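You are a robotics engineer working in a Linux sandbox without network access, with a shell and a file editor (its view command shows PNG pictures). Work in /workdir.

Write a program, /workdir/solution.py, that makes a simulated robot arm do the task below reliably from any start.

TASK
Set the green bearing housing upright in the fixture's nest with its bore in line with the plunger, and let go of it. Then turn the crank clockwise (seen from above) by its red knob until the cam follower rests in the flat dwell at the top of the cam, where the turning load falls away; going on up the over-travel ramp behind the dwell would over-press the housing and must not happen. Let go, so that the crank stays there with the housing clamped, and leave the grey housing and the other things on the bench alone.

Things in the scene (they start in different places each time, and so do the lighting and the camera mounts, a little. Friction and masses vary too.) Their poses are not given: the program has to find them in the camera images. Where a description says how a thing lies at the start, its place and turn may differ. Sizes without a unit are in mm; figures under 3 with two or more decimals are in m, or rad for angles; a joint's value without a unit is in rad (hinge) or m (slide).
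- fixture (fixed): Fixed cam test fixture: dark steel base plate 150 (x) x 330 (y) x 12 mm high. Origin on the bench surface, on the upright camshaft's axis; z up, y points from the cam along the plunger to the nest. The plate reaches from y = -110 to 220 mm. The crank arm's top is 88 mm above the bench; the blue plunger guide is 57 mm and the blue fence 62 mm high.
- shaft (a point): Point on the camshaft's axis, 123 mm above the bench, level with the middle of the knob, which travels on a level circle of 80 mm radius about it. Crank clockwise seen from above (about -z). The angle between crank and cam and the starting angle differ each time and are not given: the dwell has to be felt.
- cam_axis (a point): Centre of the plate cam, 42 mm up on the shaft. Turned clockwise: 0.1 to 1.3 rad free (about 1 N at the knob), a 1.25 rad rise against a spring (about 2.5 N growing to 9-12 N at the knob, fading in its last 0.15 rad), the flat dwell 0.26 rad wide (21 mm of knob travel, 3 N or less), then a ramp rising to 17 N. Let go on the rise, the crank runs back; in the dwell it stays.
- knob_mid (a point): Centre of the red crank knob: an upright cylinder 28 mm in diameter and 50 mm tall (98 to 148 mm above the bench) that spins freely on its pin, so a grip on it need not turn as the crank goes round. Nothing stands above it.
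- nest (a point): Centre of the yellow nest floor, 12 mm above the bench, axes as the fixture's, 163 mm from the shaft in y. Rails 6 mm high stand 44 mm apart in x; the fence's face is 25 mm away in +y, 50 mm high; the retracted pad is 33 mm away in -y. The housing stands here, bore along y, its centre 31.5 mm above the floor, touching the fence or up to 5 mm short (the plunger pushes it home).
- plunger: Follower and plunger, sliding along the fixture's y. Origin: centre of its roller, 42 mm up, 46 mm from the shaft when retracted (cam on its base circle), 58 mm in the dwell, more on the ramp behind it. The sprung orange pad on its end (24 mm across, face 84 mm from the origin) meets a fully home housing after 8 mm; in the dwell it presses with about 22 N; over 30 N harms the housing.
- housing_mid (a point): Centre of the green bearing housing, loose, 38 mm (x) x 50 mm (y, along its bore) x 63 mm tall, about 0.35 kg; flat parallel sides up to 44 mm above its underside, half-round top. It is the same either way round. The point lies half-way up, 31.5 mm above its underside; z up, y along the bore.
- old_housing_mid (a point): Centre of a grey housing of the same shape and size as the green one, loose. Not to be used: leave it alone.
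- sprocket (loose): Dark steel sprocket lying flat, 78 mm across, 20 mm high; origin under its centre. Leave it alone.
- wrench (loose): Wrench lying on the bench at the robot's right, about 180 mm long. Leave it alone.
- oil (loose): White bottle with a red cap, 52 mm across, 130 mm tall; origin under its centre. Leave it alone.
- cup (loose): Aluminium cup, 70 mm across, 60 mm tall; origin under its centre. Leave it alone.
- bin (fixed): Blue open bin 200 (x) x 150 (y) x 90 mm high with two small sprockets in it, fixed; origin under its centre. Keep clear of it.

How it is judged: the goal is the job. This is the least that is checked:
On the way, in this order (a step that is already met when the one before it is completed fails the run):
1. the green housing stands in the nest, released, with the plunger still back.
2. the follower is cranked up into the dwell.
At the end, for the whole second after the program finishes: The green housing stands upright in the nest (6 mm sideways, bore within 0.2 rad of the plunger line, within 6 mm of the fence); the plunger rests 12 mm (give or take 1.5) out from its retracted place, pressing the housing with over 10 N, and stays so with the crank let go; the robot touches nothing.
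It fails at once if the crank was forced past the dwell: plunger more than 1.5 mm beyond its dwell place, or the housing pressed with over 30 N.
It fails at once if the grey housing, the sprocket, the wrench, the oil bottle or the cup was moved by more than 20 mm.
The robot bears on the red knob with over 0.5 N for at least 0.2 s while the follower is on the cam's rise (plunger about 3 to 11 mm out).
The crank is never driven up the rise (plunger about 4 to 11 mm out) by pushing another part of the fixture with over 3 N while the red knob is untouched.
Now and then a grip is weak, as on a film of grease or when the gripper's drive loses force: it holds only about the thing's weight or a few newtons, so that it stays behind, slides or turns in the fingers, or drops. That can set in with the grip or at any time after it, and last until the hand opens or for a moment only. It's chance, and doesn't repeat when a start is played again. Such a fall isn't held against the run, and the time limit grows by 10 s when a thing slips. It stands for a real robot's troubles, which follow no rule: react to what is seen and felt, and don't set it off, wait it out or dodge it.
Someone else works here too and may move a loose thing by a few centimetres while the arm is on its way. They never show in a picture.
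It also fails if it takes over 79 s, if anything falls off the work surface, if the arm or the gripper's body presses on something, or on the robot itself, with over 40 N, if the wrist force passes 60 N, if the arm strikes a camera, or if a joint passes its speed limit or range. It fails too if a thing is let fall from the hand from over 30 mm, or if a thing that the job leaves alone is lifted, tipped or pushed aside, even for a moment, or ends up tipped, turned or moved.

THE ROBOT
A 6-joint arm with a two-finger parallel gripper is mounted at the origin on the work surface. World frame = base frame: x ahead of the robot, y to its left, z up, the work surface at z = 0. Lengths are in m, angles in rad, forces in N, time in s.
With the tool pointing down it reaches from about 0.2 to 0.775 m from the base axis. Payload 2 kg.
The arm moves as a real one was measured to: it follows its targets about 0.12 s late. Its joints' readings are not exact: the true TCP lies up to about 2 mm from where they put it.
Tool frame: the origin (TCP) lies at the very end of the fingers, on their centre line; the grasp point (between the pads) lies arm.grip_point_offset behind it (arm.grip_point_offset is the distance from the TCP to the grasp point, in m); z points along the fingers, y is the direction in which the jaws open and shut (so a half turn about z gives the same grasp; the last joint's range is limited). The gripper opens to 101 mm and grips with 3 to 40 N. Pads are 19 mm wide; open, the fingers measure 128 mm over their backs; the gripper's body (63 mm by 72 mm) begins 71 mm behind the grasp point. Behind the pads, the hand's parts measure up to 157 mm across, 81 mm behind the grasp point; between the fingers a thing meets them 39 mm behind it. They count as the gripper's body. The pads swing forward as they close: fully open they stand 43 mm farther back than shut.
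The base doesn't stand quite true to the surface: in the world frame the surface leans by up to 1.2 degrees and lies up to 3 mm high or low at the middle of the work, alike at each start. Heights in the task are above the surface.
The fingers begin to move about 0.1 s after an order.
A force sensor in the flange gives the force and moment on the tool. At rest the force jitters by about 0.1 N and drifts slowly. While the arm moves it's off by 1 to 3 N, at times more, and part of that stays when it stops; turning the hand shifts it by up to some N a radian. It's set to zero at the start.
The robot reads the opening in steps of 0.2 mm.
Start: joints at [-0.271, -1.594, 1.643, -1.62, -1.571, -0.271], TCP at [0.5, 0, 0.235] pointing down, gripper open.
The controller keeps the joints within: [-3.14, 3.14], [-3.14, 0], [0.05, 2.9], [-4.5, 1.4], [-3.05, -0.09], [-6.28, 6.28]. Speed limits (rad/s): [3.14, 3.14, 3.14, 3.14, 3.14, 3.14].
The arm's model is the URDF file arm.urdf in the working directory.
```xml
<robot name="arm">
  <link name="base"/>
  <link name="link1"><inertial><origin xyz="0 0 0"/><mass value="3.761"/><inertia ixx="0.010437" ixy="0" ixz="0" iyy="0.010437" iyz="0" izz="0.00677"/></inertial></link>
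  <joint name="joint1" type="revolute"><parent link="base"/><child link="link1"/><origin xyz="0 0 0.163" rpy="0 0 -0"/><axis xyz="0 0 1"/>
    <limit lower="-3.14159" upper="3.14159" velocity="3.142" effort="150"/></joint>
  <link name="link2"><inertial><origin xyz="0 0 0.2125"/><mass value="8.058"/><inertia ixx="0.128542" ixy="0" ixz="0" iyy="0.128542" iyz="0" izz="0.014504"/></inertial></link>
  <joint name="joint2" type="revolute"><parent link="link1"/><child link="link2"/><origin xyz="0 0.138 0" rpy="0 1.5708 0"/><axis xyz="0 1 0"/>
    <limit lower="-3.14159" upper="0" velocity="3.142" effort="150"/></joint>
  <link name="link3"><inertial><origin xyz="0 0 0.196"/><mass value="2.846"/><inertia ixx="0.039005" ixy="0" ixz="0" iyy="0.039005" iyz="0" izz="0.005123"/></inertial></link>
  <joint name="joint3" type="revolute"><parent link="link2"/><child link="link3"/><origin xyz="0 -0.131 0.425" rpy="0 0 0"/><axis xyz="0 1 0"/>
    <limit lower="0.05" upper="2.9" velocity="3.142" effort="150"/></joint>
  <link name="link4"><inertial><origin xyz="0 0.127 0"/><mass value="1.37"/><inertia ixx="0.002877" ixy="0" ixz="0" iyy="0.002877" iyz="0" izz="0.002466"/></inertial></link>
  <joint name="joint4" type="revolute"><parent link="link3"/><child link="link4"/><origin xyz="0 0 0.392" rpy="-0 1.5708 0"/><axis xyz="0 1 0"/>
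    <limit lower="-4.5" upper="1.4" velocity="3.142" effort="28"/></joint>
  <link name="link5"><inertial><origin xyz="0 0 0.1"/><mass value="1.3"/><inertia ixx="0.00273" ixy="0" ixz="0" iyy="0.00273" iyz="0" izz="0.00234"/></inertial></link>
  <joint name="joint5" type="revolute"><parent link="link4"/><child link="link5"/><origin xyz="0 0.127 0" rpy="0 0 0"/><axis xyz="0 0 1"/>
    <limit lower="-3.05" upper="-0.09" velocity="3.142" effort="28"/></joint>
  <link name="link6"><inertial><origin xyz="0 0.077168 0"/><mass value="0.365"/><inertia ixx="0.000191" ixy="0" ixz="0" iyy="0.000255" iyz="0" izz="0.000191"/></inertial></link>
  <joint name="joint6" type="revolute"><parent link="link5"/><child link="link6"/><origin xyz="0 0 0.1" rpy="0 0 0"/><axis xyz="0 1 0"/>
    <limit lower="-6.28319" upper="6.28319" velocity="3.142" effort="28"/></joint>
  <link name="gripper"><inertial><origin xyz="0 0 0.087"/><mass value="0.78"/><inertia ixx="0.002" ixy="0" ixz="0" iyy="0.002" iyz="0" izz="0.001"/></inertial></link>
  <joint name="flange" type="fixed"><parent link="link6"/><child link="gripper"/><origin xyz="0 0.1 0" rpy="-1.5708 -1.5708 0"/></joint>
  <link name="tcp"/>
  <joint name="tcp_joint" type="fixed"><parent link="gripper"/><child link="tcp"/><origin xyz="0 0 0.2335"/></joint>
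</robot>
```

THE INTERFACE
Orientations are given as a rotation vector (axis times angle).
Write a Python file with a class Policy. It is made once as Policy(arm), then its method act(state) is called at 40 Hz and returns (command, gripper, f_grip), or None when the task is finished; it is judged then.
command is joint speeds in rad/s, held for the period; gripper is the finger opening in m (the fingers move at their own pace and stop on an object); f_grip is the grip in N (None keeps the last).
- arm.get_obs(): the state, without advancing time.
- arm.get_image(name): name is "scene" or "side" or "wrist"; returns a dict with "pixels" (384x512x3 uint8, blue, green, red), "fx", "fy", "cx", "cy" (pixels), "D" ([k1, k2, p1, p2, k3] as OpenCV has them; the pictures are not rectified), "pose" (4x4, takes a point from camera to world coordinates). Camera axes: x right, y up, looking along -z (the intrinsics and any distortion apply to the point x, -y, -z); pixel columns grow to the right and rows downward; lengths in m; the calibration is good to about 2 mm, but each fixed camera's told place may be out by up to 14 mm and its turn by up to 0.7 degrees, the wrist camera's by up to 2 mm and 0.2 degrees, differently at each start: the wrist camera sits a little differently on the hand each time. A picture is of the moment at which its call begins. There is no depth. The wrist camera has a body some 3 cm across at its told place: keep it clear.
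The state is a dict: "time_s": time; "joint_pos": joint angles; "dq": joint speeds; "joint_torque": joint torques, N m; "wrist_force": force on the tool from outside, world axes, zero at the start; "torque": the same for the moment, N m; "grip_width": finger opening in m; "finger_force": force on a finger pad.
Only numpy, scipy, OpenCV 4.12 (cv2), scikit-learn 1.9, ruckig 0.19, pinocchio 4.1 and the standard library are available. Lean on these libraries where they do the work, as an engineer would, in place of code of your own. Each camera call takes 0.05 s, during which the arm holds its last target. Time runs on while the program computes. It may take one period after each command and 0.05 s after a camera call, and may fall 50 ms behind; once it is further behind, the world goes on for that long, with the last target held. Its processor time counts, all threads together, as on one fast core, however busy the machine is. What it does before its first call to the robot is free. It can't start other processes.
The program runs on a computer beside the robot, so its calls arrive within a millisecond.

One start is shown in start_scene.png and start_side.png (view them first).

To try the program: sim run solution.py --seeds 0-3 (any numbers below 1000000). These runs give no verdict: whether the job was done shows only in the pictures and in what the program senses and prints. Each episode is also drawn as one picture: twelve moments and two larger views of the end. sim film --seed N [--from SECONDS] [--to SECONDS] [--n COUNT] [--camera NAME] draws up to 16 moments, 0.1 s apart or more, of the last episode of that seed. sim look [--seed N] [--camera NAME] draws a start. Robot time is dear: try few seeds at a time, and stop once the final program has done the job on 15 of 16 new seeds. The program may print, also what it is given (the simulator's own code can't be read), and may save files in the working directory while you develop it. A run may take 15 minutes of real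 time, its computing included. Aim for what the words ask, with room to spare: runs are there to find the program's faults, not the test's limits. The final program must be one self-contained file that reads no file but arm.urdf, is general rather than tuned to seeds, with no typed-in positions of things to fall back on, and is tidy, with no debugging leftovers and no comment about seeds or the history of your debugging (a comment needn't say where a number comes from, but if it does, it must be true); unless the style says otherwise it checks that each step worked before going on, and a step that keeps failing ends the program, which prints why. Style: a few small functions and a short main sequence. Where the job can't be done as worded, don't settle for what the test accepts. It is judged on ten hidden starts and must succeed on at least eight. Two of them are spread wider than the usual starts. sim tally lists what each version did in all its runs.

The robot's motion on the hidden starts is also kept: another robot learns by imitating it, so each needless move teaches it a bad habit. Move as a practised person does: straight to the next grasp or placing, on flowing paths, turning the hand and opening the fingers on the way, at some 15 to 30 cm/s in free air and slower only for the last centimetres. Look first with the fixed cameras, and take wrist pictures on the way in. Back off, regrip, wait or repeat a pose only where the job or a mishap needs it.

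View /workdir/start_scene.png

View /workdir/start_side.png

```bash
cd /workdir; ls -la; sim --help; sim run --help; sim look --help; sim film --help; nproc; python3 --version
```

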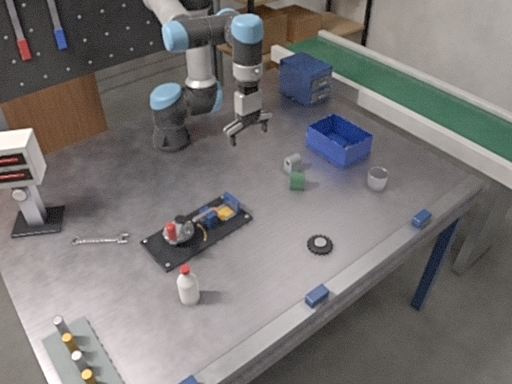

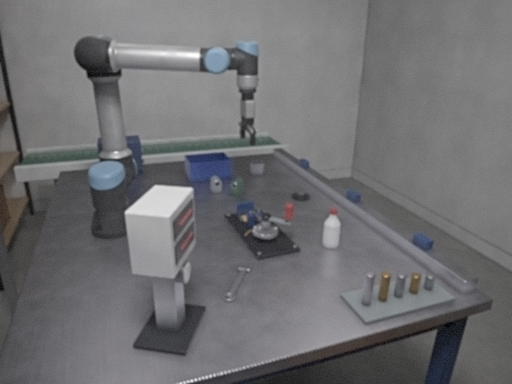

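```text
total 564
drwxr-xr-x  3 agent agent   4096 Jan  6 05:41 .
drwxr-xr-x 23 root  root    4096 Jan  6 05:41 ..
-rw-r--r--  1 agent agent   2854 Jan  1  1970 arm.urdf
drwxr-xr-x  2 agent agent   4096 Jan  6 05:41 pics
-rw-r--r--  1 agent agent 302149 Jan  1  1970 start_scene.png
-rw-r--r--  1 agent agent 256944 Jan  1  1970 start_side.png
usage: sim [-h] {run,look,film,tally} ...

positional arguments:
  {run,look,film,tally}

options:
  -h, --help            show this help message and exit
usage: sim run [-h] [--seeds SEEDS] [--film] program

positional arguments:
  program

options:
  -h, --help     show this help message and exit
  --seeds SEEDS
  --film
usage: sim look [-h] [--seed SEED] [--camera CAMERA]

options:
  -h, --help       show this help message and exit
  --seed SEED
  --camera CAMERA
usage: sim film [-h] [--seed SEED] [--from START] [--to STOP] [--n N]
                [--camera CAMERA]

options:
  -h, --help       show this help message and exit
  --seed SEED
  --from START
  --to STOP
  --n N
  --camera CAMERA
4
Python 3.13.15
```

```bash
cd /workdir; for s in 0 1 2 3 4 5; do sim look --seed $s --camera scene; done; sim look --seed 0 --camera wrist; sim look --seed 0; ls pics; python3 -c "import matplotlib; print('mpl')"; python3 -c "import mujoco"
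```

```text
picture: /workdir/pics/look_1.png
picture: /workdir/pics/look_2.png
picture: /workdir/pics/look_3.png
picture: /workdir/pics/look_4.png
picture: /workdir/pics/look_5.png
picture: /workdir/pics/look_6.png
picture: /workdir/pics/look_7.png
picture: /workdir/pics/look_8.png
look_1.png
look_2.png
look_3.png
look_4.png
look_5.png
look_6.png
look_7.png
look_8.png
Traceback (most recent call last):
  File "<string>", line 1, in <module>
    import matplotlib; print('mpl')
    ^^^^^^^^^^^^^^^^^
ModuleNotFoundError: No module named 'matplotlib'
```

```bash
cd /workdir; python3 -c "
import cv2,numpy as np
im=[cv2.imread(f'pics/look_{i}.png') for i in range(1,9)]
print([i.shape for i in im])
cv2.imwrite('m.png',np.vstack([np.hstack(im[0:3]),np.hstack(im[3:6])]))"
```

View /workdir/m.png

View /workdir/pics/look_7.png

```text
[(384, 512, 3), (384, 512, 3), (384, 512, 3), (384, 512, 3), (384, 512, 3), (384, 512, 3), (384, 512, 3), (384, 512, 3)]
```

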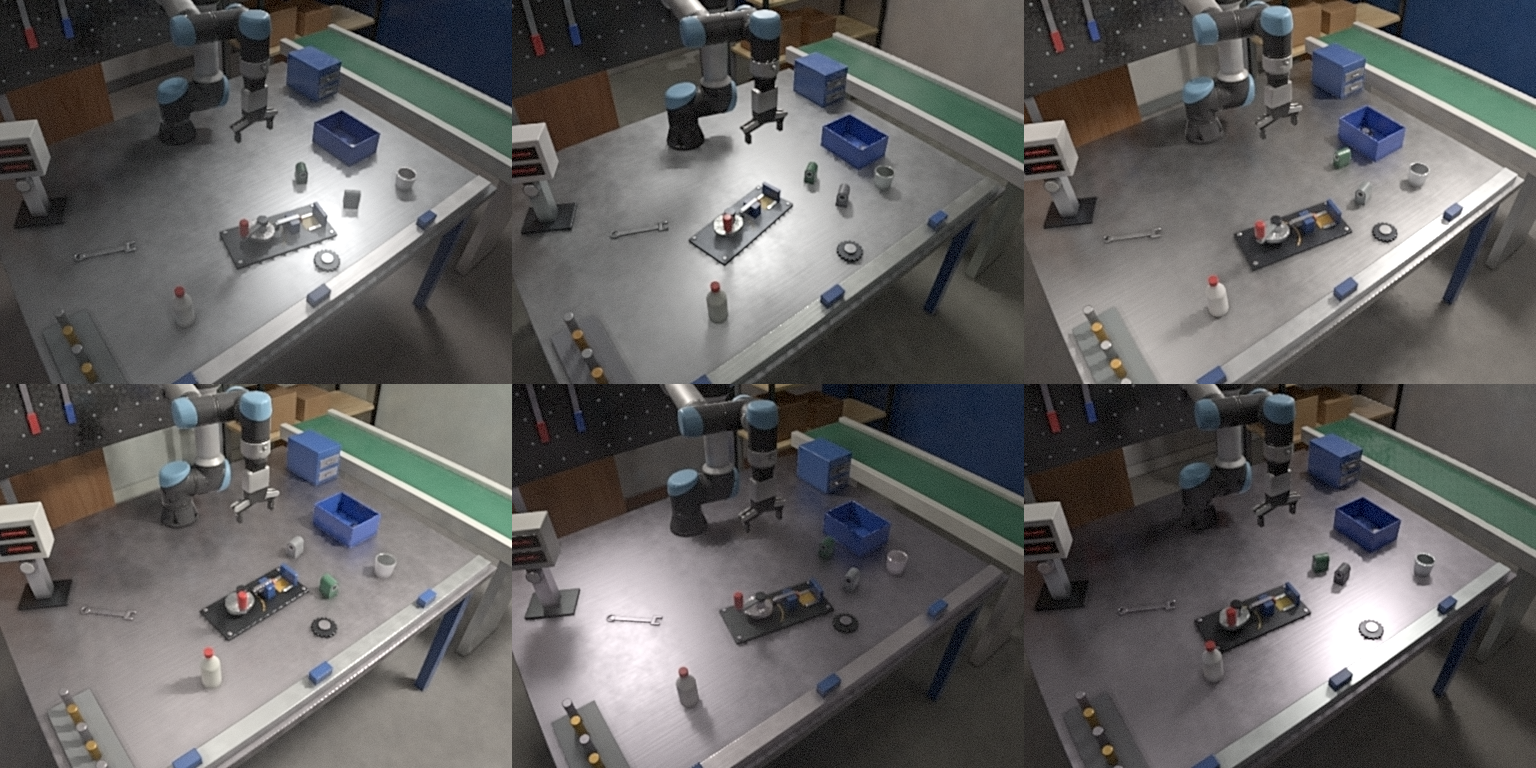

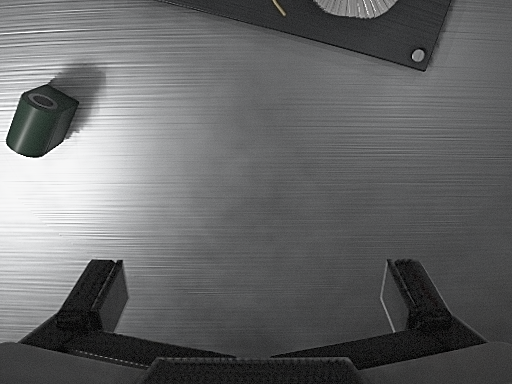

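```bash
cd /workdir; mkdir -p data; cat > probe.py <<'E'
import numpy as np, pickle, time, os, pinocchio as pin
from scipy.spatial.transform import Rotation as R
class Policy:
    def __init__(s,arm):
        s.arm=arm; s.m=pin.buildModelFromUrdf('arm.urdf'); s.d=s.m.createData(); s.f=s.m.getFrameId('tcp')
        s.g=s.run(); s.out=[]
    def fk(s,q):
        pin.framesForwardKinematics(s.m,s.d,np.array(q)); return s.d.oMf[s.f].homogeneous.copy()
    def snap(s,n):
        st=s.arm.get_obs(); im=s.arm.get_image(n); im=dict(im); im['name']=n; im['tcp']=s.fk(st['joint_pos']); im['st']=st; s.out.append(im); return im
    def run(s):
        np.set_printoptions(precision=4,suppress=True)
        print(s.arm.grip_point_offset, s.st, [a for a in dir(s.arm) if a[0]!='_'])
        for n in('scene','side','wrist'):
            im=s.snap(n); print(n,{k:v for k,v in im.items() if k not in('pixels','st')})
        print(np.linalg.inv(im['tcp'])@im['pose'])
        R0=im['tcp'][:3,:3]
        for p in ([.45,.2,.2],[.48,.08,.16],[.45,-.08,.22]):
            for i in range(55):
                q=np.array(s.st['joint_pos']); T=s.fk(q)
                v=np.r_[np.clip(3.2*(np.array(p)-T[:3,3]),-.3,.3),3*R.from_matrix(R0@T[:3,:3].T).as_rotvec()]
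                J=pin.computeFrameJacobian(s.m,s.d,q,s.f,pin.LOCAL_WORLD_ALIGNED)
                yield np.linalg.solve(J,v),.101,20
            s.snap('wrist')
        pickle.dump(s.out,open(f'data/probe_{len(os.listdir("data"))}.pkl','wb'))
    def act(s,st):
        s.st=st
        return next(s.g,None)
E
time sim run probe.py --seeds 0-1; ls data
```

```text
seed 0: ran (5.72 s)
  peaks (forces smoothed over 0.04 s; joint_speed as a share of its limit): {'wrist_N': 2.81, 'joint_speed': 0.21}
  printed:
    0.015 {'time_s': 0.0, 'joint_pos': array([-0.2713, -1.5939,  1.6434, -1.6203, -1.5708, -0.2713]), 'dq': array([ 0.0003, -0.0007, -0.0019, -0.0004, -0.0013,  0.0007]), 'joint_torque': array([ -0.4315, -20.6937, -22.5438,  -2.4557,  -0.0197,   0.0129]), 'wrist_force': array([0., 0., 0.]), 'torque': array([-0.    , -0.0004,  0.0003]), 'finger_force': 0.0, 'grip_width': 0.1008} ['MotionError', 'get_image', 'get_obs', 'grip_point_offset']
    scene {'fx': 439.8620130438994, 'fy': 439.8620130438994, 'cx': 250.80058649924226, 'cy': 190.99880058014924, 'D': array([-0.1122,  0.    ,  0.    ,  0.    ,  0.    ]), 'pose': array([[ 0.6027, -0.5232,  0.6025,  1.3342],
           [ 0.798 ,  0.3894, -0.46  , -0.6468],
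           [ 0.006 ,  0.758 ,  0.6522,  0.9947],
           [ 0.    ,  0.    ,  0.    ,  1.    ]]), 'name': 'scene', 'tcp': array([[ 1.   ,  0.   , -0.   ,  0.5  ],
           [ 0.   , -1.   , -0.   ,  0.   ],
           [-0.   ,  0.   , -1.   ,  0.235],
           [ 0.   ,  0.   ,  0.   ,  1.   ]])}
    side {'fx': 397.0635963187363, 'fy': 397.0635963187363, 'cx': 257.8150805143521, 'cy': 189.17261198877446, 'D': array([-0.0508,  0.    ,  0.    ,  0.    ,  0.    ]), 'pose': array([[ 0.9448,  0.126 , -0.3026,  0.076 ],
           [-0.3274,  0.3201, -0.889 , -1.3611],
           [-0.0152,  0.939 ,  0.3437,  0.6073],
           [ 0.    ,  0.    ,  0.    ,  1.    ]]), 'name': 'side', 'tcp': array([[ 1.   ,  0.   , -0.   ,  0.5  ],
           [ 0.   , -1.   , -0.   ,  0.   ],
           [-0.   ,  0.   , -1.   ,  0.235],
           [ 0.   ,  0.   ,  0.   ,  1.   ]])}
    wrist {'fx': 409.02515089796344, 'fy': 409.02515089796344, 'cx': 260.81428719483773, 'cy': 191.20128603407878, 'D': array([-0.1002,  0.    ,  0.    ,  0.    ,  0.    ]), 'pose': array([[-0.0002,  0.9066,  0.422 ,  0.5969],
           [-1.    , -0.0003,  0.0001, -0.0028],
           [ 0.0002, -0.422 ,  0.9066,  0.4074],
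           [ 0.    ,  0.    ,  0.    ,  1.    ]]), 'name': 'wrist', 'tcp': array([[ 1.   ,  0.   , -0.   ,  0.5  ],
           [ 0.   , -1.   , -0.   ,  0.   ],
           [-0.   ,  0.   , -1.   ,  0.235],
           [ 0.   ,  0.   ,  0.   ,  1.   ]])}
    [[-0.0002  0.9066  0.422   0.0969]
     [ 1.      0.0003 -0.0001  0.0028]
     [-0.0002  0.422  -0.9066 -0.1724]
     [ 0.      0.      0.      1.    ]]
seed 1: ran (5.72 s)
  peaks (forces smoothed over 0.04 s; joint_speed as a share of its limit): {'wrist_N': 2.81, 'joint_speed': 0.21}
  printed:
    0.015 {'time_s': 0.0, 'joint_pos': array([-0.2713, -1.5939,  1.6434, -1.6203, -1.5708, -0.2713]), 'dq': array([-0.0007, -0.    , -0.0017,  0.0001,  0.0014,  0.0019]), 'joint_torque': array([ -0.4246, -20.7359, -22.5279,  -2.451 ,   0.0158,   0.03  ]), 'wrist_force': array([0., 0., 0.]), 'torque': array([0.0049, 0.0033, 0.0018]), 'finger_force': 0.0, 'grip_width': 0.1008} ['MotionError', 'get_image', 'get_obs', 'grip_point_offset']
    scene {'fx': 439.8620130438994, 'fy': 439.8620130438994, 'cx': 250.80058649924226, 'cy': 190.99880058014924, 'D': array([-0.1122,  0.    ,  0.    ,  0.    ,  0.    ]), 'pose': array([[ 0.6134, -0.5076,  0.6051,  1.3398],
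           [ 0.7897,  0.3823, -0.4799, -0.6653],
           [ 0.0123,  0.7721,  0.6353,  0.9483],
           [ 0.    ,  0.    ,  0.    ,  1.    ]]), 'name': 'scene', 'tcp': array([[ 1.   ,  0.   , -0.   ,  0.5  ],
           [ 0.   , -1.   , -0.   ,  0.   ],
           [-0.   ,  0.   , -1.   ,  0.235],
           [ 0.   ,  0.   ,  0.   ,  1.   ]])}
    side {'fx': 397.0635963187363, 'fy': 397.0635963187363, 'cx': 257.8150805143521, 'cy': 189.17261198877446, 'D': array([-0.0508,  0.    ,  0.    ,  0.    ,  0.    ]), 'pose': array([[ 0.9386,  0.1627, -0.3042,  0.076 ],
           [-0.3419,  0.3217, -0.8829, -1.3478],
           [-0.0458,  0.9327,  0.3576,  0.6228],
           [ 0.    ,  0.    ,  0.    ,  1.    ]]), 'name': 'side', 'tcp': array([[ 1.   ,  0.   , -0.   ,  0.5  ],
           [ 0.   , -1.   , -0.   ,  0.   ],
           [-0.   ,  0.   , -1.   ,  0.235],
           [ 0.   ,  0.   ,  0.   ,  1.   ]])}
    wrist {'fx': 409.02515089796344, 'fy': 409.02515089796344, 'cx': 260.81428719483773, 'cy': 191.20128603407878, 'D': array([-0.1002,  0.    ,  0.    ,  0.    ,  0.    ]), 'pose': array([[-0.0002,  0.9066,  0.422 ,  0.5969],
           [-1.    , -0.0003,  0.0001, -0.0028],
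           [ 0.0002, -0.422 ,  0.9066,  0.4074],
           [ 0.    ,  0.    ,  0.    ,  1.    ]]), 'name': 'wrist', 'tcp': array([[ 1.   ,  0.   , -0.   ,  0.5  ],
           [ 0.   , -1.   , -0.   ,  0.   ],
           [-0.   ,  0.   , -1.   ,  0.235],
           [ 0.   ,  0.   ,  0.   ,  1.   ]])}
    [[-0.0002  0.9066  0.422   0.0969]
     [ 1.      0.0003 -0.0001  0.0028]
     [-0.0002  0.422  -0.9066 -0.1724]
     [ 0.      0.      0.      1.    ]]
seed 0 drawn, picture: /workdir/pics/film_2_0.png
seed 1 drawn, picture: /workdir/pics/film_2_1.png
2 run
probe_0.pkl
probe_1.pkl

real	0m9.784s
user	0m0.031s
sys	0m0.008s
```

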